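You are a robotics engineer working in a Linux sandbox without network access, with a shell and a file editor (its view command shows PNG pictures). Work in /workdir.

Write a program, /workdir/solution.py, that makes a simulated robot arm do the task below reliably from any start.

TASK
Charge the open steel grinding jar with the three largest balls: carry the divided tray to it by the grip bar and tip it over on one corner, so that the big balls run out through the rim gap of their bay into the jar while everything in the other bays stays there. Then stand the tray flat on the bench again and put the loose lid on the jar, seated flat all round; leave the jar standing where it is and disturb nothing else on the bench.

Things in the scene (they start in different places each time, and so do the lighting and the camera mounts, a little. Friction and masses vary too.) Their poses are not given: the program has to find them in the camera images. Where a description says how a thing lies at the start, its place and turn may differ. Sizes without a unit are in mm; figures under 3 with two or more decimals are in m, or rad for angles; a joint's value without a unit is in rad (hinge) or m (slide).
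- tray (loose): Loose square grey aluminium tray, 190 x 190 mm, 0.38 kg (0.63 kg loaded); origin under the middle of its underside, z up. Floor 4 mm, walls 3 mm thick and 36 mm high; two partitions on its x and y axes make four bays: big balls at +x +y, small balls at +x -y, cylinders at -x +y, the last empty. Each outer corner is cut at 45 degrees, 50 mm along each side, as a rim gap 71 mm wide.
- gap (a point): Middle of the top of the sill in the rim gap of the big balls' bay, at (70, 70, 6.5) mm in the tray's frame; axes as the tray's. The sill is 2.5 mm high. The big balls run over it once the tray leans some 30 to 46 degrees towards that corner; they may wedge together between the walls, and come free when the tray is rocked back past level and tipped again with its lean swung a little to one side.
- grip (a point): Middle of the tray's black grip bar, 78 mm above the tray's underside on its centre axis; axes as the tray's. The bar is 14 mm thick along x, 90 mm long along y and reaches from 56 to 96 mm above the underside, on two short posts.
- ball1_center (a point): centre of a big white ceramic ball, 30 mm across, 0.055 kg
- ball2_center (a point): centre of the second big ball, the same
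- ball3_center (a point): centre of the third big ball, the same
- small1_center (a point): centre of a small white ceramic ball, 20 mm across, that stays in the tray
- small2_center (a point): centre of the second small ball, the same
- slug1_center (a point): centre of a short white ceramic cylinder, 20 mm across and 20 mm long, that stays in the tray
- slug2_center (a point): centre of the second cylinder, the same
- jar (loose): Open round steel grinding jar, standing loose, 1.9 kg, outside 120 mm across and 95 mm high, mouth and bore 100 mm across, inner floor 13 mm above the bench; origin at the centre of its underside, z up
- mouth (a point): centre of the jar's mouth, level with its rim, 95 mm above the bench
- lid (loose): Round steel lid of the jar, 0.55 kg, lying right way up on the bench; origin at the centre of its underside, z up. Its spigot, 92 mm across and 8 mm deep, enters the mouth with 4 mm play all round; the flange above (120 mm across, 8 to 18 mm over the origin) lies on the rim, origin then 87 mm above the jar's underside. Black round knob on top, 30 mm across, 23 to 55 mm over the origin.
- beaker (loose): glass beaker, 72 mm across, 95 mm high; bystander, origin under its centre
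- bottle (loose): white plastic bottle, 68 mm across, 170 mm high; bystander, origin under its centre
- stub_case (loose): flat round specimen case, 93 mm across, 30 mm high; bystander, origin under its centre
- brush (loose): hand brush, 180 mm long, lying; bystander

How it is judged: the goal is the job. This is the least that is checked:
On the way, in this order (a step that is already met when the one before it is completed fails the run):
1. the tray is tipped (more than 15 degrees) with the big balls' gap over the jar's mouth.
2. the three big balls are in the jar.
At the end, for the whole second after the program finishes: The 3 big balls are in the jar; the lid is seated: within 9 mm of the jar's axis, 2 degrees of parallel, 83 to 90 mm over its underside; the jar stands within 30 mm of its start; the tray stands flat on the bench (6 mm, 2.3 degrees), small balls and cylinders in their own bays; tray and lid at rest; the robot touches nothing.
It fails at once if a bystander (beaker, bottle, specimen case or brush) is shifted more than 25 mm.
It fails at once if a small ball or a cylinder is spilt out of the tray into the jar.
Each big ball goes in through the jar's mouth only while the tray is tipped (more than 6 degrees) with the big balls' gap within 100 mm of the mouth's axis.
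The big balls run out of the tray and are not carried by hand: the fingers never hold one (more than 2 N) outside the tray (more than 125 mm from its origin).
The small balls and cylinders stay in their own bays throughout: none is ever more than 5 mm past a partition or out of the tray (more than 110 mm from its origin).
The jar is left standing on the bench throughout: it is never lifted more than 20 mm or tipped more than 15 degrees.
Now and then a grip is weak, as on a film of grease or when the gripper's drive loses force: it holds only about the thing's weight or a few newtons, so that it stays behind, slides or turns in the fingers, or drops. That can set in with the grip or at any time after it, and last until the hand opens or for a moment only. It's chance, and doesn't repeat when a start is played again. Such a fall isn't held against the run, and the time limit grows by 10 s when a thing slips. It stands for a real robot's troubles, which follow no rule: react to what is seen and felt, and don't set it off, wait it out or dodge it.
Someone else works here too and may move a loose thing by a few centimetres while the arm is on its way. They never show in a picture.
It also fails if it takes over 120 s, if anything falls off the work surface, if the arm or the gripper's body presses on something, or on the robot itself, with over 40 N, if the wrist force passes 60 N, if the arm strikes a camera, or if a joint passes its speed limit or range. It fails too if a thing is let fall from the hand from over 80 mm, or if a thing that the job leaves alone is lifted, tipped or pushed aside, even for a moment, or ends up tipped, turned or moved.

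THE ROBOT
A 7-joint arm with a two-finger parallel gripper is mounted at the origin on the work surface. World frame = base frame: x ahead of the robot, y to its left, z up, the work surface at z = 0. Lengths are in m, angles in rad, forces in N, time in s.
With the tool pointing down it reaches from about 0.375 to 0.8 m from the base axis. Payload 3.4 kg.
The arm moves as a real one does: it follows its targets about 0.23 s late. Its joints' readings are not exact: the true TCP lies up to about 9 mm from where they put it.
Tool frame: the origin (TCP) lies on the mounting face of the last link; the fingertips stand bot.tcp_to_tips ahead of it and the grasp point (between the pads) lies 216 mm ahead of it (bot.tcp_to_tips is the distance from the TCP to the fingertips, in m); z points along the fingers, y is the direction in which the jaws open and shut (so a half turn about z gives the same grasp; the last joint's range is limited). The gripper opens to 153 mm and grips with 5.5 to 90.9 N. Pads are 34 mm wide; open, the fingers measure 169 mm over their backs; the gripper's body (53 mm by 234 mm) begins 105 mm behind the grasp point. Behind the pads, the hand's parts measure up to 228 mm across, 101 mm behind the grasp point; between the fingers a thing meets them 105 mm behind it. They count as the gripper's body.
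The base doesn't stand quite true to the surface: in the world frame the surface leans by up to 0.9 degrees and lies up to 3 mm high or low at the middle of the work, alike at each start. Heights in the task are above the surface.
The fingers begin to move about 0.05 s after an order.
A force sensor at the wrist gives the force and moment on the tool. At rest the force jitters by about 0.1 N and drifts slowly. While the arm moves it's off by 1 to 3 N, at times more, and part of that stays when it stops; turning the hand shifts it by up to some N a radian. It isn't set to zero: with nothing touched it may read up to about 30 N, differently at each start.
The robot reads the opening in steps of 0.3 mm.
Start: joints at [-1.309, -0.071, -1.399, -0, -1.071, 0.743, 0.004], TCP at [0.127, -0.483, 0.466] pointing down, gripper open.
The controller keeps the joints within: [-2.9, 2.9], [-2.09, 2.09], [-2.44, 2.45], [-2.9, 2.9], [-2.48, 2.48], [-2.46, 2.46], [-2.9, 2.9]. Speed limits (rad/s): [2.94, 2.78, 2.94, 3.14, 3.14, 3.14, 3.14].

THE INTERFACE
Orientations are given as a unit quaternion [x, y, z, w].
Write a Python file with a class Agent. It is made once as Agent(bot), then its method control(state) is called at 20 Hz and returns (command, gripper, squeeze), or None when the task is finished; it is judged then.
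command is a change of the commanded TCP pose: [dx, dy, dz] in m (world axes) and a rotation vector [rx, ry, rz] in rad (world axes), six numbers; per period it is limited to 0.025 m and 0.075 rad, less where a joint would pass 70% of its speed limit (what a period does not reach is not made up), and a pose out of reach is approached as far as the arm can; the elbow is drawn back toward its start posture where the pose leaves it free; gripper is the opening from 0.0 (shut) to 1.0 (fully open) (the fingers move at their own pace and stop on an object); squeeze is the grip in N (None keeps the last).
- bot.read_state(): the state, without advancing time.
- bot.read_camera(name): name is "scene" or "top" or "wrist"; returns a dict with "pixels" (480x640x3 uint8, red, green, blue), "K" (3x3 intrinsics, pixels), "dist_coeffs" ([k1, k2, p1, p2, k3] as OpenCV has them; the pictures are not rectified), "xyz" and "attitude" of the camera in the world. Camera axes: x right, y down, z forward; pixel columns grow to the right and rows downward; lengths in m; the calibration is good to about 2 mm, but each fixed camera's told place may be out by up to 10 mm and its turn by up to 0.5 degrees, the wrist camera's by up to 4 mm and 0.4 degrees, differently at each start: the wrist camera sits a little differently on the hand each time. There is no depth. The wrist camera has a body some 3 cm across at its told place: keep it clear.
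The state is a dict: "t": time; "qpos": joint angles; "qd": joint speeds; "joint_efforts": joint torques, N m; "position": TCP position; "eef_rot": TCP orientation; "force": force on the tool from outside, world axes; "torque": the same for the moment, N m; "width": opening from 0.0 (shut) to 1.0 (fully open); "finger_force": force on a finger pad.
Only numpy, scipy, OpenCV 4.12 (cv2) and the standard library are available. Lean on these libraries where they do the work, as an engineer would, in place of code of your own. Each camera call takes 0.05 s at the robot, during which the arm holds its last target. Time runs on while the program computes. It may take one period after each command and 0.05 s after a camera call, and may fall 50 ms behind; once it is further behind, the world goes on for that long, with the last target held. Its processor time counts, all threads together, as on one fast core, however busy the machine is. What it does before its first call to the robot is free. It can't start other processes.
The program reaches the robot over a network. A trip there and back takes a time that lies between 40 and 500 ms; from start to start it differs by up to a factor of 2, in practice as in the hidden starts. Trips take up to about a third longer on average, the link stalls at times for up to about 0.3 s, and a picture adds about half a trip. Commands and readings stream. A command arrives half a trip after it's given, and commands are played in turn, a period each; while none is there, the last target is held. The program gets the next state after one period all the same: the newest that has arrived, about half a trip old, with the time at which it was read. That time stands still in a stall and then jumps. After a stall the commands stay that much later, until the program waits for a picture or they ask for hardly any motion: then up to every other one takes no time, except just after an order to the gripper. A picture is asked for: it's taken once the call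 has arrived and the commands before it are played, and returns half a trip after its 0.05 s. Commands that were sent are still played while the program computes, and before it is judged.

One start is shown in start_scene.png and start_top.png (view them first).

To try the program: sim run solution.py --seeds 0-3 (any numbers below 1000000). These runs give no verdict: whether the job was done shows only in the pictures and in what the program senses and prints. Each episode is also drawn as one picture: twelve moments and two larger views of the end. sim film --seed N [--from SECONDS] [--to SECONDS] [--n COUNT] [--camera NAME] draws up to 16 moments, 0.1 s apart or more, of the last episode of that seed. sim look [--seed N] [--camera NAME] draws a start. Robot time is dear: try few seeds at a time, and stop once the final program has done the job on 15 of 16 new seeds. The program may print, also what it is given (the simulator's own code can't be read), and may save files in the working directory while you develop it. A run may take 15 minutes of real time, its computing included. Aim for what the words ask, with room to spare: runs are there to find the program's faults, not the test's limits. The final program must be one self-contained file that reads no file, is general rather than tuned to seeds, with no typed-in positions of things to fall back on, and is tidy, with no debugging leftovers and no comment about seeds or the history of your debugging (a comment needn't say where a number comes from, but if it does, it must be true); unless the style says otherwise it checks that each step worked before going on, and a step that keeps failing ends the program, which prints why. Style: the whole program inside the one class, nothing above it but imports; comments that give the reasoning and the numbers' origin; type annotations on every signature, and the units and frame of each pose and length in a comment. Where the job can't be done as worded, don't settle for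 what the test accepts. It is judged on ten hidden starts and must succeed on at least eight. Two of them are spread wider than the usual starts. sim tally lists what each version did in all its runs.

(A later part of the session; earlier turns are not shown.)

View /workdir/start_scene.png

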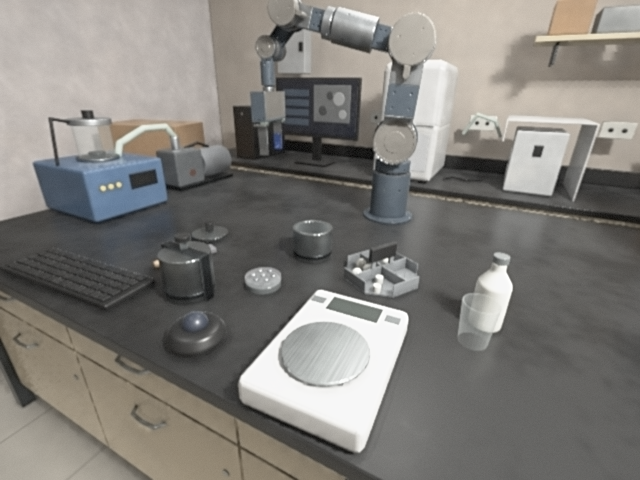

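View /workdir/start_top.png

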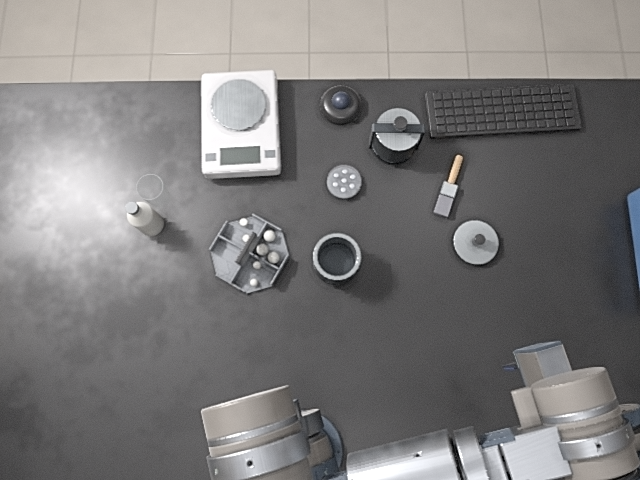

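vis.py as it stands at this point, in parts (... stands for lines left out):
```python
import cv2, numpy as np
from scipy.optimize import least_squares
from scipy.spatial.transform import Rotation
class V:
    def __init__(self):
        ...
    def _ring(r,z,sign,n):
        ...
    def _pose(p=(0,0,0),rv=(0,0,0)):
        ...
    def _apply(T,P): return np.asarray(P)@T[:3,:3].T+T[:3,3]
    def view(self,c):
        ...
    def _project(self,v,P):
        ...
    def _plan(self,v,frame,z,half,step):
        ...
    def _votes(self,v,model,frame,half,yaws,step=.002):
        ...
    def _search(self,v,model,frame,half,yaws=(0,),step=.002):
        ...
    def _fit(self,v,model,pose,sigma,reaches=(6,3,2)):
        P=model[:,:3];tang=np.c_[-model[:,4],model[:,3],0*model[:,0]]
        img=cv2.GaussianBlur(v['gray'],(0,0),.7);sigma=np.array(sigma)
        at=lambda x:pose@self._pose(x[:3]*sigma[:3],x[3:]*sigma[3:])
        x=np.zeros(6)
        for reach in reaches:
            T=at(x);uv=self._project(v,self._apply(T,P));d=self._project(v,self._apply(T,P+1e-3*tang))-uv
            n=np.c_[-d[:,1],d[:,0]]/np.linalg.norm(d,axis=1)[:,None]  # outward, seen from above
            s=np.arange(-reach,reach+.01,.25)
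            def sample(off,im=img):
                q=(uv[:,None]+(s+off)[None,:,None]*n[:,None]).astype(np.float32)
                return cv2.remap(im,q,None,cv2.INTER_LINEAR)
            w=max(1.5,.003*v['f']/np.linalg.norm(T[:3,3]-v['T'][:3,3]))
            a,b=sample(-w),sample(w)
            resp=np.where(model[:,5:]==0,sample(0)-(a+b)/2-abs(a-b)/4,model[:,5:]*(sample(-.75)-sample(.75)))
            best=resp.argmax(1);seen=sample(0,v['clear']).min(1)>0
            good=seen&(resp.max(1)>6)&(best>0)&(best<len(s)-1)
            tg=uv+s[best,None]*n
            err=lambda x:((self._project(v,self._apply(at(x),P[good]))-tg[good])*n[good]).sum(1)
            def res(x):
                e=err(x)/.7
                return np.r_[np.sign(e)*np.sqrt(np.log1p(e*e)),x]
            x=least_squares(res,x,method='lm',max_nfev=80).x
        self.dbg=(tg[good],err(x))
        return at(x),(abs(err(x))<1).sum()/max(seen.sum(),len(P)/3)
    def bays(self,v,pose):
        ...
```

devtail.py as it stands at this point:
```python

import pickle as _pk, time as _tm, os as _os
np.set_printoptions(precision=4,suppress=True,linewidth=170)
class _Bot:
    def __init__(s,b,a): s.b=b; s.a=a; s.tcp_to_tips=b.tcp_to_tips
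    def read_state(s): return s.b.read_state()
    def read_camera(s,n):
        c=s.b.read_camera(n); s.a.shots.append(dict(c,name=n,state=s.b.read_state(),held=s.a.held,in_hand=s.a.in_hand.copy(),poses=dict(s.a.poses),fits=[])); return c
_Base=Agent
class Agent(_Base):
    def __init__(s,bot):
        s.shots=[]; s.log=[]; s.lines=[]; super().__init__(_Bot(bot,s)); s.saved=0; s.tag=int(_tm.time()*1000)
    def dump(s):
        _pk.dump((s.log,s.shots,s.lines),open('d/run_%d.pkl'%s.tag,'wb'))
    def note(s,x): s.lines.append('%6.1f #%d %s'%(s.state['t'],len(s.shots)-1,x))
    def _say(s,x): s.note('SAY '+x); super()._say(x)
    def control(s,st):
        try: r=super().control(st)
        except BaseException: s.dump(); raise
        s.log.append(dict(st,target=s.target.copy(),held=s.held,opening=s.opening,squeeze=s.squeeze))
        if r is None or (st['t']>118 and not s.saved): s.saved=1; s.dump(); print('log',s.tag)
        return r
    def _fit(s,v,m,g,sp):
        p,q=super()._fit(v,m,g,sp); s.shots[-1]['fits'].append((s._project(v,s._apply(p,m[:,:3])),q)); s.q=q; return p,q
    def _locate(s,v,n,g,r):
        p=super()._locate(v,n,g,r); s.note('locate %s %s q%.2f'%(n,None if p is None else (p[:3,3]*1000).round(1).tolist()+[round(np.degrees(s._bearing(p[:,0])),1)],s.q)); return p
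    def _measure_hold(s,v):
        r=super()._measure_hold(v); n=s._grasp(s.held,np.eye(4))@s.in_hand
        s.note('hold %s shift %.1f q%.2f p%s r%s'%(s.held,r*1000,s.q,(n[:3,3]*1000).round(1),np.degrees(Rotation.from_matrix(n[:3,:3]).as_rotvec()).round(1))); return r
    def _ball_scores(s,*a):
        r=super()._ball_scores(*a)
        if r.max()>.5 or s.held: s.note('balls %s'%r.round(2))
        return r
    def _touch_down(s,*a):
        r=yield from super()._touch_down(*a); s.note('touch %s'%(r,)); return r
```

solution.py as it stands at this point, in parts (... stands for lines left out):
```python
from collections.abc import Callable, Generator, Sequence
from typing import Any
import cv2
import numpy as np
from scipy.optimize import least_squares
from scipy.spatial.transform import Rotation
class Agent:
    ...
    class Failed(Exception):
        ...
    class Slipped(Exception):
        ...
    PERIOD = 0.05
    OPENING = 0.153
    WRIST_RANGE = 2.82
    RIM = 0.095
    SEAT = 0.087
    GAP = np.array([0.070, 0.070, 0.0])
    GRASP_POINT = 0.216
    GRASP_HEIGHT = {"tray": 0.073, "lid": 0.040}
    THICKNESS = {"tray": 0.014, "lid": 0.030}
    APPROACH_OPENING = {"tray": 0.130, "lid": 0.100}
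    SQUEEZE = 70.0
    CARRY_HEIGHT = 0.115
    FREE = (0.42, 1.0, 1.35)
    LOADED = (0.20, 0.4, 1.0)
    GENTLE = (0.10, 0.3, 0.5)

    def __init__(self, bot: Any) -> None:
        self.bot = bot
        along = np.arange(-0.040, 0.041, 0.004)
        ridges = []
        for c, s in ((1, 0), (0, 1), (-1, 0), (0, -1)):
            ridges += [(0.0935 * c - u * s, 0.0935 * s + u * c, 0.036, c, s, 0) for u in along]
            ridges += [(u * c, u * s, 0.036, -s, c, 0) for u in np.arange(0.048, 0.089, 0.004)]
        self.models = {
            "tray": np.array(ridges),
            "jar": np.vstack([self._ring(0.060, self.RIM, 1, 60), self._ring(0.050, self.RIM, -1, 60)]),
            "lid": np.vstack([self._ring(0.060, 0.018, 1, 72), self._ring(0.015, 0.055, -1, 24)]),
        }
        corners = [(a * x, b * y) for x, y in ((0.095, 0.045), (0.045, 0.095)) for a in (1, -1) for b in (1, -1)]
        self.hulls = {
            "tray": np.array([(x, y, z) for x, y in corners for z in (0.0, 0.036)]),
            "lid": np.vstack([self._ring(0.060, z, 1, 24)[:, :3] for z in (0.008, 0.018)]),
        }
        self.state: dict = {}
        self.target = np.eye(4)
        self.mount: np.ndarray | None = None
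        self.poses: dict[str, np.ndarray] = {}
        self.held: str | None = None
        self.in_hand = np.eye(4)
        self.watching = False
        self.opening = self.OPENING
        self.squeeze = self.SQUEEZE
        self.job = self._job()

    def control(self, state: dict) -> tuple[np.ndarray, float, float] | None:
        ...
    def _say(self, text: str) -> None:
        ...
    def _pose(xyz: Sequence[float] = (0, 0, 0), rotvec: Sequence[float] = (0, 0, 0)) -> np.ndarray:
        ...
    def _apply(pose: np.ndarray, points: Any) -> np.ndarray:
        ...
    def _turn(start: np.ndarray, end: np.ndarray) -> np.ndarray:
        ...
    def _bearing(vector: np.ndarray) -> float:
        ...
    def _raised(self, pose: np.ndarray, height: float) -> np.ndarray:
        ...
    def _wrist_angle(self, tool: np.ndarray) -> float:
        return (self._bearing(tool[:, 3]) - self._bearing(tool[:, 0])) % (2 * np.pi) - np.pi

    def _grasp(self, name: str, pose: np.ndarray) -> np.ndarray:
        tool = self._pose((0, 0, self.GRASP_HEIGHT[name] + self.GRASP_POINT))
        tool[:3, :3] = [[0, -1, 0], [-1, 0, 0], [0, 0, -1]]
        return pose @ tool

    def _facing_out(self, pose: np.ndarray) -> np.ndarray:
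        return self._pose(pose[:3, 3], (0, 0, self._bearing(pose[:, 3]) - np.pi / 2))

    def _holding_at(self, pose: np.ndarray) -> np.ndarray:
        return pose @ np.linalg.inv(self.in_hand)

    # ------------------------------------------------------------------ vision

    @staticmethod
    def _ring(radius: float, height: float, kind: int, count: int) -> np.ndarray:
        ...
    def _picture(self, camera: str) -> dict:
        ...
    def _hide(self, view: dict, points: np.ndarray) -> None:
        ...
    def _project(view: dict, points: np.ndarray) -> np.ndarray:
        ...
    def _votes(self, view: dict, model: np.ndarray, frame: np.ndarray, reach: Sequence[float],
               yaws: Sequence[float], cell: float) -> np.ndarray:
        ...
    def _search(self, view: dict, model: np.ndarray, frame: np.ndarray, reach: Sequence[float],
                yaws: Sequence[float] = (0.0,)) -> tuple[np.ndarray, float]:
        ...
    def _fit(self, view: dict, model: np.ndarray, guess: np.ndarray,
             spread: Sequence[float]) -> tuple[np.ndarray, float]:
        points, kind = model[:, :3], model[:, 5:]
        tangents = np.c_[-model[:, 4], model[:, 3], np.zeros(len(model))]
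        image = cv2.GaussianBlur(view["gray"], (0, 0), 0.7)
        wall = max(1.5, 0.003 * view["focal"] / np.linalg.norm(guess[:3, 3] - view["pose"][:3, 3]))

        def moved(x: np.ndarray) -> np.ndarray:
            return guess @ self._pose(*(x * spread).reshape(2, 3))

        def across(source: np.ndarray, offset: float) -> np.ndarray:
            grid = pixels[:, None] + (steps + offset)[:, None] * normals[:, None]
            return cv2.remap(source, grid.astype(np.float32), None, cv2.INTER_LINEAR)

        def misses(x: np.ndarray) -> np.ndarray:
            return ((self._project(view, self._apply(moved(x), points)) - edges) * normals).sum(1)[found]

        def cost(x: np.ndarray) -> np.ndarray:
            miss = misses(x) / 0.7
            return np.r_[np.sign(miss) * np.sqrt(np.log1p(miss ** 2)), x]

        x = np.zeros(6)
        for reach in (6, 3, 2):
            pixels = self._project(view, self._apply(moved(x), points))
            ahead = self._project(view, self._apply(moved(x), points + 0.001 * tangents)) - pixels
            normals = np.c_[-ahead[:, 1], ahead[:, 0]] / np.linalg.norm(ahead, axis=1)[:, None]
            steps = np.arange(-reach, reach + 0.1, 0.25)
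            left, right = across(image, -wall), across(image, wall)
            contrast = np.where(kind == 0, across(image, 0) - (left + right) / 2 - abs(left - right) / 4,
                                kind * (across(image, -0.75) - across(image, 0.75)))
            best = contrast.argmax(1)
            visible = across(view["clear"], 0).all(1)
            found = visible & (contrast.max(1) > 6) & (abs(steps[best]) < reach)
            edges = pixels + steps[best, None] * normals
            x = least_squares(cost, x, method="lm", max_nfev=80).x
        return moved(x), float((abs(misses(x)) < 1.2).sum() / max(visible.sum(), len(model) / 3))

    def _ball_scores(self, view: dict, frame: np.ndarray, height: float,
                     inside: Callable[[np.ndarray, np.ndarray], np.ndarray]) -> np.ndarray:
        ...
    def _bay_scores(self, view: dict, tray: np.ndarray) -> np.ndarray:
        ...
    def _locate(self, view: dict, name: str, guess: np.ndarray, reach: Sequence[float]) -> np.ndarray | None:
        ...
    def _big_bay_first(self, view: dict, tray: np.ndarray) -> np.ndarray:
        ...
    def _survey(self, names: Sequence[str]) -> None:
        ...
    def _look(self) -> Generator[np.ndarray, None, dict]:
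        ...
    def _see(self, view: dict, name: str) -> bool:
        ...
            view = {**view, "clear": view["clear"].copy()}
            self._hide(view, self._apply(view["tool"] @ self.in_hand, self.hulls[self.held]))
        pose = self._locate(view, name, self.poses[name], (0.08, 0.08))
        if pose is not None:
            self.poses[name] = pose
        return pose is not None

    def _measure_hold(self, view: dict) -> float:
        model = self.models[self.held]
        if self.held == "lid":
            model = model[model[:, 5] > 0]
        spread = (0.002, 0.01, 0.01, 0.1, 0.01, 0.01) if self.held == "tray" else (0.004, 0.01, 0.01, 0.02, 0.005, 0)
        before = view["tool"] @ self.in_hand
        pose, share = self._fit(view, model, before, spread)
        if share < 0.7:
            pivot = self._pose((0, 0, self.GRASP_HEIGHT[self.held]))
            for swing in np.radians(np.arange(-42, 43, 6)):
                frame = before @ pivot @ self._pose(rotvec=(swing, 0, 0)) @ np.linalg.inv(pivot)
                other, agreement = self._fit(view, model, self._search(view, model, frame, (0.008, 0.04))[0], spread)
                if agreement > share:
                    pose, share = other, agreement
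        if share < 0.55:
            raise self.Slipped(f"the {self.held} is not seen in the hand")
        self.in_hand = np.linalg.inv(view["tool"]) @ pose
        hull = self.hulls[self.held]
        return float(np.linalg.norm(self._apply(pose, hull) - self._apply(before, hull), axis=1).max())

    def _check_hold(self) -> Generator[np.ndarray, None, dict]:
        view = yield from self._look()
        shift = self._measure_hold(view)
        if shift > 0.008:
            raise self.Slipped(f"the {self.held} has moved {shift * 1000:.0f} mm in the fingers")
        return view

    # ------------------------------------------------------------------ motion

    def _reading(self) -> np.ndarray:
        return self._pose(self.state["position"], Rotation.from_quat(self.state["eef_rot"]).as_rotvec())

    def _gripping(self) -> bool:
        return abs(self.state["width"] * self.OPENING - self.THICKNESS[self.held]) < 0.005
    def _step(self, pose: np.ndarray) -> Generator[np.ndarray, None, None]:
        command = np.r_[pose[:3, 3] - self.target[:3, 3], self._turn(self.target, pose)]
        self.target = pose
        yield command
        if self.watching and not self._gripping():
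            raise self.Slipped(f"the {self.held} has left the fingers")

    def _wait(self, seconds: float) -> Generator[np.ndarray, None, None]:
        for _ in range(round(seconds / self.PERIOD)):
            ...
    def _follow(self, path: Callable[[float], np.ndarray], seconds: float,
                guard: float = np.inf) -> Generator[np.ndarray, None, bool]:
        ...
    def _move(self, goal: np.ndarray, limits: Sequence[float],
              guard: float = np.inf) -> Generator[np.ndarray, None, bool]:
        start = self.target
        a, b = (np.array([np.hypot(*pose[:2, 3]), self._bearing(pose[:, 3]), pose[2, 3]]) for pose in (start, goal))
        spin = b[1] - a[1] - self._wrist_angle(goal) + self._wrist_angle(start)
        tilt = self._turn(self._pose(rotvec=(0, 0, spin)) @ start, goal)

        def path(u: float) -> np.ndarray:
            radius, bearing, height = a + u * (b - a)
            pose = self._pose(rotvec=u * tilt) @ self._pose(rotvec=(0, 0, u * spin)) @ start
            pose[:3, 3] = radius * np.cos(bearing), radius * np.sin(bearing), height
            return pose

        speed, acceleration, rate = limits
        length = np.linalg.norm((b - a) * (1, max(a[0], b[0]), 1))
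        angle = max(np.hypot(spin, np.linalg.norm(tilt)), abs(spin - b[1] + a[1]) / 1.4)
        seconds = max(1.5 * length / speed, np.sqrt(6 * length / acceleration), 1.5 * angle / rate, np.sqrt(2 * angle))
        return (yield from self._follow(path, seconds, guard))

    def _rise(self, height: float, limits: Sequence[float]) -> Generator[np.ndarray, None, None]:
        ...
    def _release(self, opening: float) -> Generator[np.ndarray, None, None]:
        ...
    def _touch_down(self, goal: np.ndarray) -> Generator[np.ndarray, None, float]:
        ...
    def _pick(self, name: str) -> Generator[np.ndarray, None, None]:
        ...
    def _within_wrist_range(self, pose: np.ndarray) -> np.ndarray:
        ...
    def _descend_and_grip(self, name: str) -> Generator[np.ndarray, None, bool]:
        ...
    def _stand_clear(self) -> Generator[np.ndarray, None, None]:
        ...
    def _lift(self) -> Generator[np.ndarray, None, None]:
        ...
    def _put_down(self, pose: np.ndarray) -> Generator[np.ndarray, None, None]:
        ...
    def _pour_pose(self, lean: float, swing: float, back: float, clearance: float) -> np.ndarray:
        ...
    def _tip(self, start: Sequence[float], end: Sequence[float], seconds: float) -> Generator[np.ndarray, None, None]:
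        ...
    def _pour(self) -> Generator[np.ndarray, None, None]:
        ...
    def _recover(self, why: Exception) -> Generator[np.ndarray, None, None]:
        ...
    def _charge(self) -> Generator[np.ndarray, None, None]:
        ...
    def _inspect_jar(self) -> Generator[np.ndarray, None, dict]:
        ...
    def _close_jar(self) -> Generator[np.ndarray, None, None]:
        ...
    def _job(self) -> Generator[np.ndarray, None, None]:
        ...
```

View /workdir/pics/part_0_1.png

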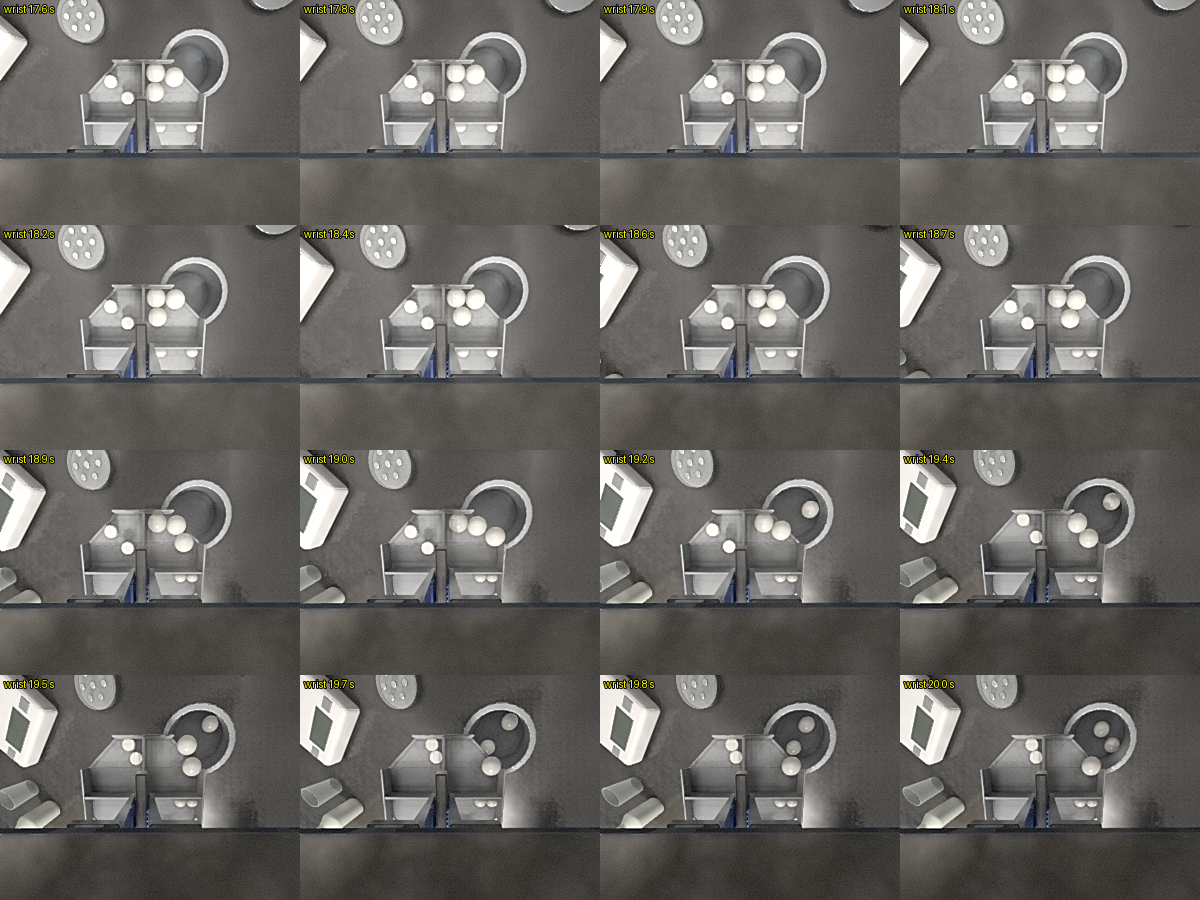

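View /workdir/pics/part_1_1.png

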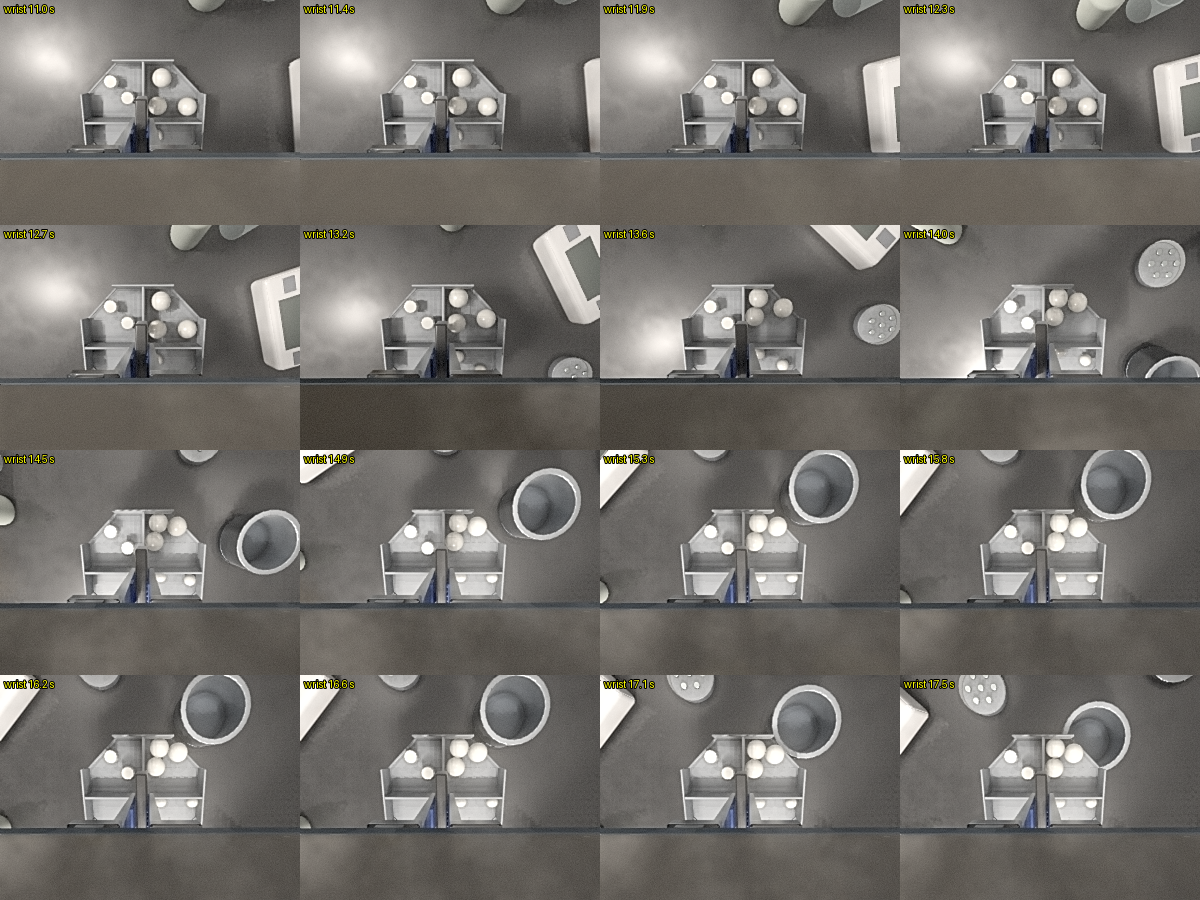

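```bash
cd /workdir; cat > off.py <<'E'
import pickle,glob,numpy as np,cv2,time
from solution import *
np.set_printoptions(precision=4,suppress=True,linewidth=170)
class Bot:
    tcp_to_tips=.2273
    def read_camera(s,n): return s.c
    def read_state(s): return s.c['state']
def load(f):
    log,sh,lines=pickle.load(open(f,'rb'));A=Agent(Bot());A.bot.c=sh[0];A._picture('wrist');return A,log,sh
def view(A,c):
    A.bot.c=c;A.held=c['held'];A.in_hand=c['in_hand'].copy();A.poses=dict(c['poses']);return A._picture(c['name'])
E
cat > t3.py <<'E'
from off import *
A,log,sh=load(sorted(glob.glob('d/run_*'))[0])
from scipy.ndimage import map_coordinates
for i in(5,13,14,6):
    v=view(A,sh[i]);T,q=A._fit(v,A.models['jar'],sh[i+1]['poses']['jar'],(.01,.01,.01,0,0,0))
    for r0,sg in((.06,1),(.05,-1)):
        o=[]
        for a in np.radians(np.arange(0,360,15)):
            r=r0+np.arange(-.004,.004,.0001);uv=A._project(v,A._apply(T,np.c_[r*np.cos(a),r*np.sin(a),0*r+.095]))
            p=map_coordinates(v['gray'],uv.T[::-1],order=3);o.append(round((r[(sg*-np.gradient(p)).argmax()]-r0)*1000,1))
        print(i,np.array(o))
# clamped jar
for f in sorted(glob.glob('d/top_*')):
    c,w,st=pickle.load(open(f,'rb'));c['state']=st;A.bot.c=c;v=A._picture('top')
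    J=A._locate(v,'jar',A._pose((.55,0,0)),(.3,.6));m=A._ring(.06,.105,1,60)
    T,s=A._search(v,m,A._pose((.79,-.26,0)),(.06,.12));j=J[:2,3];o=[]
    for h in(70,60,50):
        hd=np.arctan2(j[1],j[0])-np.radians(h);d=np.array([np.cos(hd),np.sin(hd)]);o.append(min(np.linalg.norm(j-b*d-T[:2,3]) for b in(.119,.174))-.105-.078)
    print(j,T[:2,3],round(s,2),np.array(o))
v=view(A,sh[1]);l,s2=pickle.load(open(sorted(glob.glob('d/probe_*'))[-1],'rb'))
A.bot.c=s2[15];v2=A._picture('wrist');A.bot.c=s2[0];v1=A._picture('top')
X=cv2.triangulatePoints(v1['matrix'],v2['matrix'],np.array([[384.],[141]]),np.array([[316.],[47]]));print(X[:3,0]/X[3])
E
python3 t3.py
python3 -c "
import cv2
cv2.imwrite('m.png',cv2.resize(cv2.imread('d/p15.png')[0:160,250:450],None,fx=4,fy=4))"
```

View /workdir/m.png

```text
5 [-4.   0.2 -0.2 -0.3 -0.2 -0.2 -0.1 -0.2 -0.3 -0.7 -0.6 -0.3 -0.6 -0.7 -0.8 -0.6 -0.2  0.1 -4.  -4.  -4.  -4.  -4.  -4. ]
5 [-3.   1.8  1.3  1.   0.8  0.9  1.4  0.9  0.3  0.1  0.1  0.4  0.3  0.3  0.3  0.6  0.6  1.   0.7 -4.  -4.  -4.  -4.  -4. ]
13 [ 0.3 -0.3 -0.3 -0.5 -0.2  0.1 -0.1 -0.4 -0.5 -0.2 -0.3 -0.  -0.5 -0.6 -0.7 -0.7 -0.6 -0.5 -0.3 -0.2  0.9 -1.8 -0.3  0.2]
13 [2.2 1.7 1.1 1.  0.6 1.7 1.8 1.5 0.6 0.7 0.5 0.5 0.5 0.5 0.6 0.4 0.9 0.6 0.4 0.3 0.2 0.1 0.6 0.9]
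14 [-0.3 -0.8 -1.4 -0.8 -2.4  3.7  1.9  3.3  2.9  3.5  0.1 -0.6  0.4  0.3 -0.   0.3 -0.4 -0.7  0.4  0.9 -0.5 -0.8 -1.3  0.1]
14 [ 0.8  0.8  0.8  1.8 -4.  -0.  -1.2  2.8 -1.3 -1.5 -2.3  1.3  2.7  2.2  1.8  1.3  1.5  1.4 -0.8  0.6  1.   0.4  0.3  0.2]
6 [-0.4 -0.7 -1.3  2.3 -0.9 -2.1 -3.8  2.9 -0.8  0.9 -1.9 -0.5  0.4  0.3  0.1 -0.  -0.6 -1.   0.2 -0.2 -0.9 -1.  -1.3  0.1]
6 [ 0.5  0.4  0.7 -2.4 -3.1  0.1  0.5  1.3 -1.1 -2.4  1.5  1.5  1.4  2.2  2.3  1.7  1.6  1.6  1.2  0.4  0.4  0.3  0.2  0.2]
[ 0.6383 -0.0595] [ 0.802 -0.272] 0.78 [0.1976 0.2021 0.2041]
[ 0.4689 -0.0006] [ 0.816 -0.254] 0.81 [0.3496 0.3577 0.363 ]
[ 0.5078 -0.0885] [ 0.824 -0.218] 0.77 [0.2347 0.2479 0.2589]
[ 0.6217 -0.2262] [ 0.796 -0.254] 0.78 [0.0449 0.06   0.0734]
[ 0.4463 -0.0418] [ 0.778 -0.246] 0.82 [0.2995 0.3099 0.3177]
[ 0.6179 -0.1663] [ 0.774 -0.21 ] 0.81 [0.0494 0.0621 0.073 ]
[ 0.5205 -0.194 ] [ 0.75  -0.224] 0.75 [0.0898 0.1065 0.1215]
[ 0.4606 -0.1826] [ 0.788 -0.232] 0.79 [0.1822 0.2001 0.2164]
[0.6431 0.0013] [ 0.822 -0.218] 0.82 [0.2144 0.218  0.219 ]
[ 0.5219 -0.0238] [ 0.756 -0.232] 0.8 [0.2368 0.2435 0.2477]
[ 0.5455 -0.1426] [ 0.786 -0.196] 0.79 [0.1217 0.1368 0.1499]
[ 0.5649 -0.1286] [ 0.82 -0.23] 0.79 [0.1649 0.1782 0.1894]
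[ 0.5503 -0.0582] [ 0.786 -0.238] 0.83 [0.2134 0.2219 0.228 ]
[ 0.408  -0.1185] [ 0.768 -0.25 ] 0.78 [0.2619 0.2773 0.2906]
[ 0.4652 -0.0669] [ 0.758 -0.244] 0.84 [0.2492 0.2601 0.2685]
[ 0.5005 -0.0625] [ 0.798 -0.216] 0.72 [0.2385 0.25   0.259 ]
[ 0.5414 -0.201 ] [ 0.774 -0.266] 0.8 [0.113  0.1285 0.1421]
[ 0.5997 -0.1301] [ 0.778 -0.276] 0.78 [0.1447 0.1535 0.1601]
[ 0.5985 -0.1492] [ 0.838 -0.266] 0.8 [0.1617 0.1742 0.1846]
[ 0.5124 -0.0079] [ 0.79  -0.198] 0.8 [0.2549 0.2632 0.2688]
[ 0.7325 -0.1878  0.2104]
```

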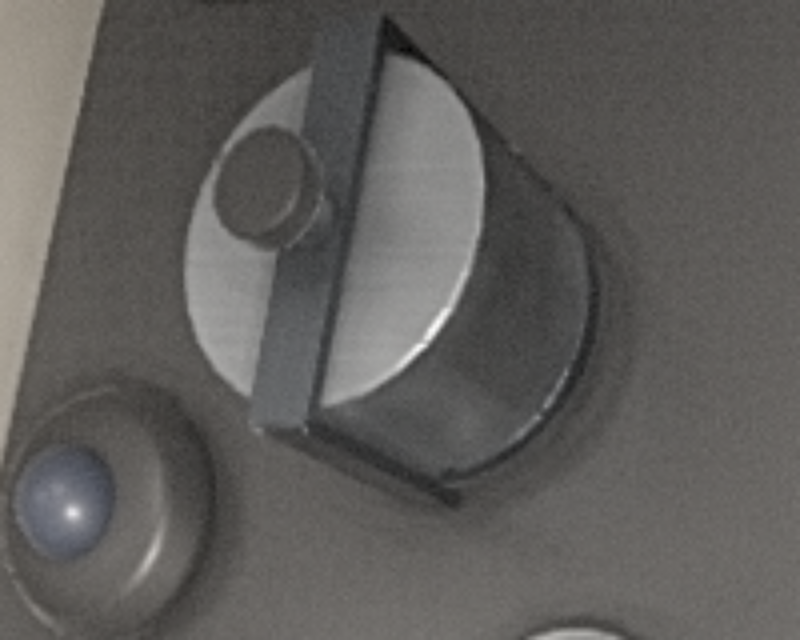

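```bash
cd /workdir; cat > ed1.py <<'E'
import re
s=open('solution.py').read()
def rep(a,b):
    global s
    assert s.count(a)==1,(s.count(a),a); s=s.replace(a,b)
def cut(a,b,new):
    global s
    i=s.index(a); j=s.index(b,i) if b else len(s); s=s[:i]+new+s[j:]
rep('"lid": 0.100}','"lid": 0.106}')
rep('    CARRY_HEIGHT = 0.115\n','    LIGHT_SQUEEZE = 15.0\n    CARRY_HEIGHT = 0.115\n    TRAVEL_HEIGHT = 0.42\n')
rep('LOADED = (0.20, 0.4, 1.0)','LOADED = (0.18, 0.4, 0.95)')
rep('''for u in np.arange(0.048, 0.089, 0.004)]
''','''for u in np.arange(0.048, 0.089, 0.004)]
            a, b = (c - s) / np.sqrt(2), (c + s) / np.sqrt(2)
            ridges += [(0.099 * a - u * b, 0.099 * b + u * a, 0.0065, a, b, 0) for u in along[4:-4:2]]
''')
rep('self._ring(0.060, self.RIM, 1, 60), self._ring(0.050,','self._ring(0.0596, self.RIM, 1, 60), self._ring(0.0507,')
rep('across(image, 0) - (left + right) / 2 - abs(left - right) / 4','across(image, 0) - np.maximum(left, right)')
rep('''             spread: Sequence[float]) ->''','''             spread: Sequence[float], reaches: Sequence[int] = (6, 3, 2)) ->''')
rep('for reach in (6, 3, 2)','for reach in reaches')
cut('    def _facing_out','    def _holding_at','''    def _facing(self, pose: np.ndarray, side: float) -> np.ndarray:
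        return self._pose(pose[:3, 3], (0, 0, self._bearing(pose[:, 3]) + side - np.pi / 2))

''')
cut('    def _measure_hold','    # ------------------------------------------------------------------ motion','''    def _measure_hold(self, view: dict, fresh: bool = False) -> float:
        pivot = self._pose((0, 0, self.GRASP_HEIGHT[self.held]))
        model = self.models[self.held] - np.r_[pivot[:3, 3], 0, 0, 0]
        before = view["tool"] @ self.in_hand @ pivot
        if self.held == "tray":
            spread, swings = (0.002, 0.003, 0.005, 0.05, 0.005, 0.005), np.radians(np.arange(-42, 43, 6))
        else:
            spread, swings = (0.003, 0.003, 0.005, 0.005, 0.005, 0), (0.0,)
            model = model[model[:, 5] > 0]
        if fresh:
            pose, share = self._fit(view, model, before, spread)
        else:
            pose, share = self._fit(view, model, before, (2e-4, 2e-4, 2e-4, 5e-4, 5e-4, 5e-4), (2,))
        if share < 0.6:
            tries = [self._search(view, model, before @ self._pose((0, 0, -slide), (swing, 0, 0)), (0.004, 0.024))
                     for swing in swings for slide in (0.0, 0.010, 0.020)]
            fits = [self._fit(view, model, guess, spread) for guess, _ in sorted(tries, key=lambda t: -t[1])[:3]]
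            pose, share = max([(pose, share + 0.1)] + fits, key=lambda fit: fit[1])
        if share < 0.45:
            raise self.Slipped(f"the {self.held} is not seen in the hand")
        self.in_hand = np.linalg.inv(view["tool"]) @ pose @ np.linalg.inv(pivot)
        points = model[:, :3]
        moves = self._apply(np.linalg.inv(before) @ pose, points) - points
        return float(np.hypot(moves[:, 1], moves[:, 2]).max())

    def _check_hold(self, fresh: bool = False) -> Generator[np.ndarray, None, dict]:
        view = yield from self._look()
        shift = self._measure_hold(view, fresh)
        if shift > 0.006:
            raise self.Slipped(f"the {self.held} has moved {shift * 1000:.0f} mm in the fingers")
        return view

''')
rep('''            raise self.Slipped(f"the {self.held} has left the fingers")
''','''            raise self.Slipped(f"the {self.held} has left the fingers")
        if self.watching and self.state["finger_force"] < 0.4 * self.squeeze:
            raise self.Slipped(f"the grip on the {self.held} has gone weak")
''')
cut('        start = self.target\n','        speed, acceleration','''        start = self.target
        pivot = self.in_hand[:3, 3] if self.held else np.zeros(3)
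        a, b = (np.array([np.hypot(*p[:2]), self._bearing(p), p[2]])
                for p in (self._apply(start, pivot), self._apply(goal, pivot)))
        spin = (self._bearing(goal[:, 3]) - self._wrist_angle(goal)
                - self._bearing(start[:, 3]) + self._wrist_angle(start))
        tilt = start[:3, :3].T @ self._turn(start, self._pose(rotvec=(0, 0, -spin)) @ goal)

        def path(u: float) -> np.ndarray:
            radius, bearing, height = a + u * (b - a)
            pose = self._pose(rotvec=(0, 0, u * spin)) @ start @ self._pose(rotvec=u * tilt)
            pose[:3, 3] = (radius * np.cos(bearing), radius * np.sin(bearing), height) - pose[:3, :3] @ pivot
            return pose

''')
rep('''max(a[0], b[0]), 1))
''','''max(a[0], b[0]), 1))
        length = max(length, np.linalg.norm(pivot) * np.linalg.norm(tilt))
''')
cut('    def _rise',None,'''    def _travel(self, goal: np.ndarray) -> Generator[np.ndarray, None, None]:
        far = np.linalg.norm(goal[:2, 3] - self.target[:2, 3]) > 0.09
        height = max(goal[2, 3], self.TRAVEL_HEIGHT if far else 0.0)
        if height > self.target[2, 3] + 0.02:
            yield from self._move(self._raised(self.target, height - self.target[2, 3]), self.FREE)
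        yield from self._move(self._raised(goal, height - goal[2, 3]), self.FREE)
        if height > goal[2, 3]:
            yield from self._move(goal, self.FREE)

    def _release(self, name: str) -> Generator[np.ndarray, None, None]:
        self.held, self.watching = None, False
        self.opening, self.squeeze = self.APPROACH_OPENING[name], self.SQUEEZE
        for _ in range(60):
            yield from self._wait(self.PERIOD)
            if self.state["width"] * self.OPENING > 0.045:
                return
        raise self.Failed("the hand does not open")

    def _touch_down(self, pose: np.ndarray, early: float) -> Generator[np.ndarray, None, float]:
        goal = self._holding_at(pose)
        self.watching, self.squeeze = False, self.LIGHT_SQUEEZE
        force = self.state["force"][2]
        yield from self._move(self._raised(goal, early), self.GENTLE)
        pressed = 0
        for _ in range(round((early + 0.008) / 0.00016)):
            yield from self._step(self._raised(self.target, -0.00016))
            pressed = pressed + 1 if self.state["force"][2] - force > 3.5 else 0
            if pressed == 2:
                break
        contact = self._reading()[2, 3]
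        yield from self._step(self._raised(self.target, contact - self.target[2, 3]))
        return float(contact - goal[2, 3])

    # --------------------------------------------------------------- the steps

    def _grasp_turn(self, name: str) -> np.ndarray:
        reachable = abs(self._wrist_angle(self._grasp(name, self.poses[name]))) < self.WRIST_RANGE
        return self._pose(rotvec=(0, 0, 0 if reachable else np.pi))

    def _hover(self, name: str) -> Generator[np.ndarray, None, dict]:
        grasp = self._grasp(name, self.poses[name] @ self._grasp_turn(name))
        yield from self._travel(grasp @ self._pose((0.025, 0, -0.065)))
        return (yield from self._look())

    def _pick(self, name: str) -> Generator[np.ndarray, None, None]:
        for _ in range(4):
            self.opening = self.APPROACH_OPENING[name]
            if name == "lid":
                self.poses[name] = self._facing(self.poses[name], 0.0)
            view = yield from self._hover(name)
            if not self._see(view, name):
                self._say(f"the {name} is not under the hand")
                yield from self._travel(self.home)
                yield from self._wait(0.3)
                self._survey([name])
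                continue
            if name == "tray":
                self.poses[name] = self._big_bay_first(view, self.poses[name])
            if (yield from self._descend_and_grip(name)):
                return
            self._say(f"no hold on the {name}")
            yield from self._release(name)
        raise self.Failed(f"cannot get hold of the {name}")

    def _descend_and_grip(self, name: str) -> Generator[np.ndarray, None, bool]:
        turn = self._grasp_turn(name)
        grasp = self._grasp(name, self.poses[name] @ turn)
        yield from self._move(self._raised(grasp, 0.048), self.FREE)
        for _ in range(3):
            if not (yield from self._move(grasp, self.GENTLE, 10.0)):
                yield from self._move(self._raised(self.target, 0.05), self.FREE)
                return False
            if not self._see((yield from self._look()), name):
                return False
            grasp = self._grasp(name, self.poses[name] @ turn)
            offset = np.linalg.norm(grasp[:3, 3] - self.target[:3, 3])
            if offset < 0.008 and np.linalg.norm(self._turn(self.target, grasp)) < 0.05:
                break
        else:
            return False
        self.opening = 0.0
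        yield from self._move(grasp, self.GENTLE)
        for _ in range(50):
            yield from self._wait(self.PERIOD)
            if self.state["finger_force"] > 0.6 * self.SQUEEZE:
                self.held = name
                self.in_hand = np.linalg.inv(grasp) @ self.poses[name]
                self.watching = self._gripping()
                return self.watching
        return False

    def _lift(self) -> Generator[np.ndarray, None, None]:
        yield from self._move(self._raised(self.target, 0.015), self.GENTLE)
        yield from self._check_hold(fresh=True)
        yield from self._lift_to_carry()

    def _lift_to_carry(self) -> Generator[np.ndarray, None, None]:
        pose = self.target @ self.in_hand
        level = self._pose((*pose[:2, 3], self.poses["jar"][2, 3] + self.CARRY_HEIGHT), (0, 0, self._bearing(pose[:, 0])))
        yield from self._move(self._holding_at(level), self.LOADED)

    def _put_down(self, pose: np.ndarray) -> Generator[np.ndarray, None, None]:
        name = self.held
        now = self.target @ self.in_hand
        if np.linalg.norm(now[:2, 3] - pose[:2, 3]) > 0.02 or np.linalg.norm(self._turn(now, pose)) > 0.3:
            yield from self._lift_to_carry()
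            yield from self._move(self._holding_at(self._raised(pose, self.CARRY_HEIGHT)), self.LOADED)
            now = self.target @ self.in_hand
        if now[2, 3] - pose[2, 3] > 0.03:
            yield from self._move(self._holding_at(self._raised(pose, 0.025)), self.LOADED)
            self._measure_hold((yield from self._look()))
        yield from self._touch_down(pose, 0.003)
        self.poses[name] = pose
        yield from self._release(name)

    def _pour_pose(self, lean: float, swing: float, back: float = 0.020, clearance: float = 0.012) -> np.ndarray:
        jar = self.poses["jar"][:3, 3]
        heading = self._bearing(jar) - np.radians(np.interp(np.hypot(*jar[:2]), (0.40, 0.55), (85, 65)))
        axis = np.array([-np.sin(heading + swing), np.cos(heading + swing), 0])
        pose = self._pose(rotvec=lean * axis) @ self._pose(rotvec=(0, 0, heading - np.pi / 4))
        pose[:2, 3] = jar[:2] - back * np.array([np.cos(heading), np.sin(heading)]) - self._apply(pose, self.GAP)[:2]
        pose[2, 3] = jar[2] + self.RIM + clearance - self._apply(pose, self.hulls["tray"])[:, 2].min()
        return self._holding_at(pose)

    def _tip(self, start: float, end: float, swing: float, seconds: float) -> Generator[np.ndarray, None, None]:
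        start, end, swing = np.radians((start, end, swing))
        yield from self._move(self._pour_pose(start, swing), self.GENTLE)
        yield from self._follow(lambda u: self._pour_pose(start + u * (end - start), swing), seconds)

    def _pour(self) -> Generator[np.ndarray, None, None]:
        for _ in range(3):
            yield from self._move(self._pour_pose(0, 0, 0.075, 0.020), self.LOADED)
            if self._see((yield from self._check_hold()), "jar"):
                break
        else:
            raise self.Failed("the jar is not seen beside the tray")
        for swing in (0, 12, -12, 6):
            yield from self._tip(0, 4, swing, 3.0)
            yield from self._tip(4, 21, swing, 2.0)
            self._see((yield from self._check_hold()), "jar")
            self.poured = True
            yield from self._tip(21, 48, swing, 2.6)
            yield from self._wait(0.3)
            view = yield from self._check_hold()
            left = int((self._bay_scores(view, view["tool"] @ self.in_hand) > 0.6).sum())
            yield from self._tip(48, 0, swing, 2.4)
            if not left:
                return
            self._say(f"{left} big balls are still in the tray: rocking it")
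            yield from self._tip(0, -3, 0, 0.8)
            yield from self._tip(-3, 0, 0, 0.8)
        raise self.Failed("the big balls do not run out")

    def _recover(self, why: Exception) -> Generator[np.ndarray, None, None]:
        self._say(str(why))
        name, self.watching = self.held, False
        try:
            view = yield from self._look()
            if self._gripping():
                self._measure_hold(view)
                yield from self._put_down(self.poses[name])
                return
        except self.Slipped as again:
            self._say(str(again))
        jar, fallen = self.poses["jar"], self.target @ self.in_hand
        on_jar = name == "lid" and np.linalg.norm(fallen[:2, 3] - jar[:2, 3]) < 0.05
        self.poses[name] = self._pose((*fallen[:2, 3], jar[2, 3] + self.SEAT * on_jar), (0, 0, self._bearing(fallen[:, 0])))
        yield from self._release(name)

    def _look_at_jar(self) -> Generator[np.ndarray, None, dict]:
        self.poses["jar"] = self._facing(self.poses["jar"], np.pi / 2)
        yield from self._travel(self._grasp("lid", self.poses["jar"]) @ self._pose((0.066, 0, -0.165)))
        return (yield from self._look())

    def _balls_in_jar(self) -> Generator[np.ndarray, None, int]:
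        count = 0
        for _ in range(2):
            view = yield from self._look_at_jar()
            if self._see(view, "jar"):
                scores = self._ball_scores(view, self.poses["jar"], 0.028, lambda x, y: np.hypot(x, y) < 0.04)
                count = int((scores > 0.55).sum())
            if count == 3:
                break
        return count

    def _charge(self) -> Generator[np.ndarray, None, None]:
        for _ in range(5):
            yield from self._pick("tray")
            try:
                yield from self._lift()
                if self.in_hand[0, 1] > 0:
                    yield from self._put_down(self.poses["tray"] @ self._pose(rotvec=(0, 0, np.pi / 2)))
                    continue
                yield from self._pour()
                yield from self._put_down(self.poses["tray"])
            except self.Slipped as why:
                yield from self._recover(why)
            if self.poured:
                standing = self._see((yield from self._hover("tray")), "tray")
                count = yield from self._balls_in_jar()
                self._say(f"{count} big balls are in the jar")
                if count == 3 and standing:
                    return
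        raise self.Failed("cannot get the three big balls into the jar")

    def _seat_lid(self) -> Generator[np.ndarray, None, None]:
        self.poses["jar"] = self._facing(self.poses["jar"], np.pi / 2)
        for _ in range(3):
            beside = self.poses["jar"] @ self._pose((0, -0.095, self.CARRY_HEIGHT))
            yield from self._move(self._holding_at(beside), self.BRISK)
            view = yield from self._look()
            self._measure_hold(view, fresh=True)
            if not self._see(view, "jar"):
                continue
            seat = self._raised(self.poses["jar"], self.SEAT)
            yield from self._move(self._holding_at(self._raised(seat, 0.022)), self.BRISK)
            self._measure_hold((yield from self._look()))
            proud = yield from self._touch_down(seat, 0.010)
            if proud < 0.005:
                self.poses["lid"] = seat
                yield from self._release("lid")
                return
            self._say(f"the lid stops {proud * 1000:.0f} mm above its seat")
            self.squeeze = self.SQUEEZE
            yield from self._lift_to_carry()
        raise self.Failed("the lid does not go into the jar's mouth")

    def _close_jar(self) -> Generator[np.ndarray, None, None]:
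        for _ in range(4):
            yield from self._pick("lid")
            try:
                yield from self._lift()
                yield from self._seat_lid()
            except self.Slipped as why:
                yield from self._recover(why)
            if self.poses["lid"][2, 3] > self.SEAT / 2 and self._see((yield from self._look_at_jar()), "lid"):
                miss = self.poses["lid"][:3, 3] - self.poses["jar"][:3, 3] - (0, 0, self.SEAT)
                if np.hypot(*miss[:2]) < 0.0065 and miss[2] < 0.005:
                    return
                self._say("the lid is not seated")
        raise self.Failed("cannot seat the lid")

    def _job(self) -> Generator[np.ndarray, None, None]:
        self.home = self.target = self._reading()
        self._picture("wrist")
        self._survey(["tray", "jar", "lid"])
        yield from self._charge()
        yield from self._close_jar()
''')
rep('    GENTLE =','    BRISK = (0.30, 0.8, 1.2)\n    GENTLE =')
rep('        self.watching = False\n        self.opening = self.OPENING','        self.watching = False\n        self.poured = False\n        self.opening = self.OPENING')
open('solution.py','w').write(s)
d=open('devtail.py').read()
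d=d.replace("def _fit(s,v,m,g,sp):","def _fit(s,v,m,*a):").replace("_fit(v,m,g,sp)","_fit(v,m,*a)").replace("def _measure_hold(s,v):","def _measure_hold(s,v,fresh=False):").replace("_measure_hold(v);","_measure_hold(v,fresh);").replace("round(np.degrees(s._bearing(p[:,0])),1)","round(float(np.degrees(s._bearing(p[:,0]))),1)")
open('devtail.py','w').write(d)
E
python3 ed1.py
cat > t4.py <<'E'
from off import *
import sys
A,log,sh=load(sorted(glob.glob('d/run_*'))[0])
good=sh[5]['in_hand'];qs=[]
f=A._fit
def fit(*a):
    r=f(*a);qs.append(round(r[1],2));return r
A._fit=fit
piv=A._pose((0,0,.073))
for i in(5,6,7,9,15,23):
    v=view(A,sh[i]);o=''
    for dz,a in((0,0),(3,0),(6,0),(0,2),(0,5),(12,10),(5,-25)):
        A.in_hand=good@piv@A._pose((0,0,dz/1e3),(np.radians(a),0,0))@np.linalg.inv(piv);qs.clear();t=time.process_time()
        try: m=A._measure_hold(v)
        except A.Slipped: m=-1
        e=np.linalg.inv(good@piv)@A.in_hand@piv
        print(i,dz,a,'shift %.1f'%(m*1e3),(e[:3,3]*1e3).round(1),np.degrees(Rotation.from_matrix(e[:3,:3]).as_rotvec()).round(1),qs,round(time.process_time()-t,2))
for i in (2,3,10,11):
    v=view(A,sh[i]);qs.clear();print(A._see(v,'tray'),A.poses['tray'][:3,3],qs)
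for i in (5,6,13,14):
    v=view(A,sh[i]);qs.clear();print(A._see(v,'jar'),A.poses['jar'][:3,3],qs,A._ball_scores(v,A.poses['jar'],.028,lambda x,y:np.hypot(x,y)<.04))
for i in (6,7,15):
    v=view(A,sh[i]);print(A._bay_scores(v,v['tool']@good))
E
python3 t4.py
```

```text
5 0 0 shift 0.1 [ 0.3 -0.1 -0. ] [-0. -0.  0.] [0.68] 0.01
5 3 0 shift 8.0 [ 0.3  1.5 -0.2] [-2.9 -0.1  0.1] [0.44, 0.75, 0.8, 0.7] 0.28
5 6 0 shift 11.0 [ 0.2  1.5 -0.2] [-2.9 -0.1  0.1] [0.12, 0.78, 0.77, 0.77] 0.27
5 0 2 shift 8.6 [ 0.3  1.4 -0.3] [-2.8 -0.1  0.1] [0.51, 0.76, 0.79, 0.79] 0.26
5 0 5 shift 14.3 [ 0.3  1.4 -0.3] [-2.7 -0.1  0.1] [0.29, 0.77, 0.76, 0.82] 0.26
5 12 10 shift 34.8 [ 0.3  1.6 -0.2] [-2.9 -0.1  0. ] [0.01, 0.77, 0.76, 0.68] 0.26
5 5 -25 shift 47.4 [ 0.3  1.6 -0.2] [-2.9 -0.1  0.1] [0.1, 0.81, 0.79, 0.71] 0.26
6 0 0 shift 0.3 [ 0.2 -0.2 -0.2] [-0. -0.  0.] [0.59, 0.69, 0.68, 0.69] 0.25
6 3 0 shift 7.1 [0.3 1.7 0.2] [-2.6  0.1  0.1] [0.28, 0.69, 0.68, 0.68] 0.26
6 6 0 shift 10.4 [0.4 1.9 0.3] [-2.9  0.1  0.1] [0.19, 0.67, 0.69, 0.68] 0.27
6 0 2 shift 7.3 [ 0.3  1.3 -0. ] [-2.2  0.1  0.1] [0.36, 0.68, 0.69, 0.68] 0.26
6 0 5 shift 13.3 [0.3 1.4 0.1] [-2.3  0.   0.1] [0.15, 0.69, 0.67, 0.68] 0.25
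6 12 10 shift 34.1 [0.3 1.8 0.2] [-2.8  0.1  0.1] [0.05, 0.68, 0.68, 0.56] 0.26
6 5 -25 shift 48.5 [ 0.3  1.3 -0.1] [-2.2  0.   0.1] [0.09, 0.68, 0.68, 0.67] 0.26
7 0 0 shift 4.7 [-0.   0.4 -0.9] [-2.1  0.3  0. ] [0.43, 0.65, 0.44, 0.65] 0.27
7 3 0 shift 7.6 [ 0.   0.3 -0.9] [-2.1  0.3 -0. ] [0.35, 0.65, 0.43, 0.66] 0.27
7 6 0 shift 10.6 [ 0.   0.5 -0.7] [-2.2  0.3  0. ] [0.26, 0.66, 0.41, 0.62] 0.27
7 0 2 shift 8.5 [ 0.   0.4 -0.8] [-2.1  0.3 -0. ] [0.19, 0.65, 0.42, 0.64] 0.28
7 0 5 shift 14.2 [-0.   0.4 -0.9] [-2.1  0.3 -0. ] [0.09, 0.65, 0.44, 0.44] 0.27
7 12 10 shift 34.6 [ 0.   0.4 -0.8] [-2.1  0.3 -0. ] [0.04, 0.64, 0.64, 0.38] 0.28
7 5 -25 shift 49.3 [ 0.   0.4 -0.8] [-2.1  0.3 -0. ] [0.04, 0.67, 0.64, 0.43] 0.28
9 0 0 shift 0.0 [-0.1  0.  -0. ] [ 0.  0. -0.] [0.77] 0.0
9 3 0 shift 6.4 [-0.1  1.8  0.3] [-2.3  0.  -0.1] [0.45, 0.86, 0.87, 0.89] 0.27
9 6 0 shift 9.4 [-0.1  1.9  0.4] [-2.4 -0.  -0. ] [0.25, 0.89, 0.87, 0.86] 0.28
9 0 2 shift 7.6 [-0.1  1.8  0.3] [-2.3  0.  -0. ] [0.45, 0.86, 0.87, 0.77] 0.26
9 0 5 shift 12.8 [-0.1  1.6  0.3] [-2.   0.1 -0. ] [0.26, 0.87, 0.84, 0.89] 0.26
9 12 10 shift 33.4 [-0.2  2.   0.4] [-2.5 -0.  -0.1] [0.01, 0.86, 0.84, 0.77] 0.25
9 5 -25 shift 47.9 [-0.1  1.9  0.4] [-2.4 -0.  -0.1] [0.09, 0.89, 0.88, 0.85] 0.26
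15 0 0 shift 4.4 [-0.5 -0.3 -1.6] [-1.4  0.1 -0.1] [0.41, 0.59, 0.58, 0.41] 0.29
15 3 0 shift 7.7 [-0.3 -0.  -1.4] [-1.8  0.2 -0.1] [0.23, 0.59, 0.4, 0.42] 0.29
15 6 0 shift 10.5 [-0.1 -0.1 -1.3] [-1.8  0.2 -0.1] [0.25, 0.59, 0.42, 0.59] 0.28
15 0 2 shift 8.1 [-0.5 -0.5 -1.8] [-1.2  0.1 -0.1] [0.15, 0.58, 0.47, 0.59] 0.27
15 0 5 shift 13.7 [-0.7 -0.8 -2.1] [-1.   0.1 -0.1] [0.09, 0.59, 0.45, 0.6] 0.26
15 12 10 shift 34.4 [-0.4 -0.3 -1.6] [-1.4  0.1 -0.1] [0.06, 0.59, 0.59, 0.45] 0.27
15 5 -25 shift 51.2 [-0.8 -0.5 -1.9] [-1.3  0.  -0. ] [0.05, 0.57, 0.42, 0.58] 0.27
23 0 0 shift 4.3 [-0.4 -0.3 -1.3] [-1.5  0.2 -0.1] [0.42, 0.62, 0.62, 0.43] 0.29
23 3 0 shift 7.3 [-0.4 -0.  -1.1] [-1.8  0.1 -0.1] [0.33, 0.63, 0.43, 0.45] 0.28
23 6 0 shift 10.2 [-0.3  0.  -1.1] [-1.9  0.1 -0.1] [0.3, 0.64, 0.44, 0.63] 0.28
23 0 2 shift 8.1 [-0.6 -0.2 -1.2] [-1.6  0.1 -0. ] [0.15, 0.63, 0.61, 0.47] 0.27
23 0 5 shift 13.7 [-0.4 -0.3 -1.3] [-1.5  0.1 -0.1] [0.1, 0.62, 0.47, 0.59] 0.27
23 12 10 shift 34.2 [-0.4 -0.2 -1.2] [-1.6  0.1 -0.1] [0.07, 0.65, 0.63, 0.41] 0.27
23 5 -25 shift 50.0 [-0.3 -0.2 -1.2] [-1.7  0.2 -0.1] [0.07, 0.63, 0.64, 0.45] 0.28
True [0.4605 0.2191 0.0028] [0.84]
True [0.4596 0.2198 0.0035] [0.75]
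True [0.4582 0.2193 0.0026] [0.83]
True [0.4573 0.2202 0.0035] [0.74]
True [ 0.4512 -0.1482  0.0034] [0.95] [0.2914 0.2841 0.2162]
True [ 0.4485 -0.1508  0.003 ] [0.9] [0.8272 0.7902 0.1872]
True [ 0.4511 -0.1483  0.0031] [0.95] [0.872  0.864  0.5456]
True [ 0.4487 -0.1506  0.0031] [0.9] [0.8406 0.8336 0.6344]
[0.8669 0.4073 0.2388]
[0.2551 0.223  0.2001]
[0.2897 0.2326 0.2137]
```

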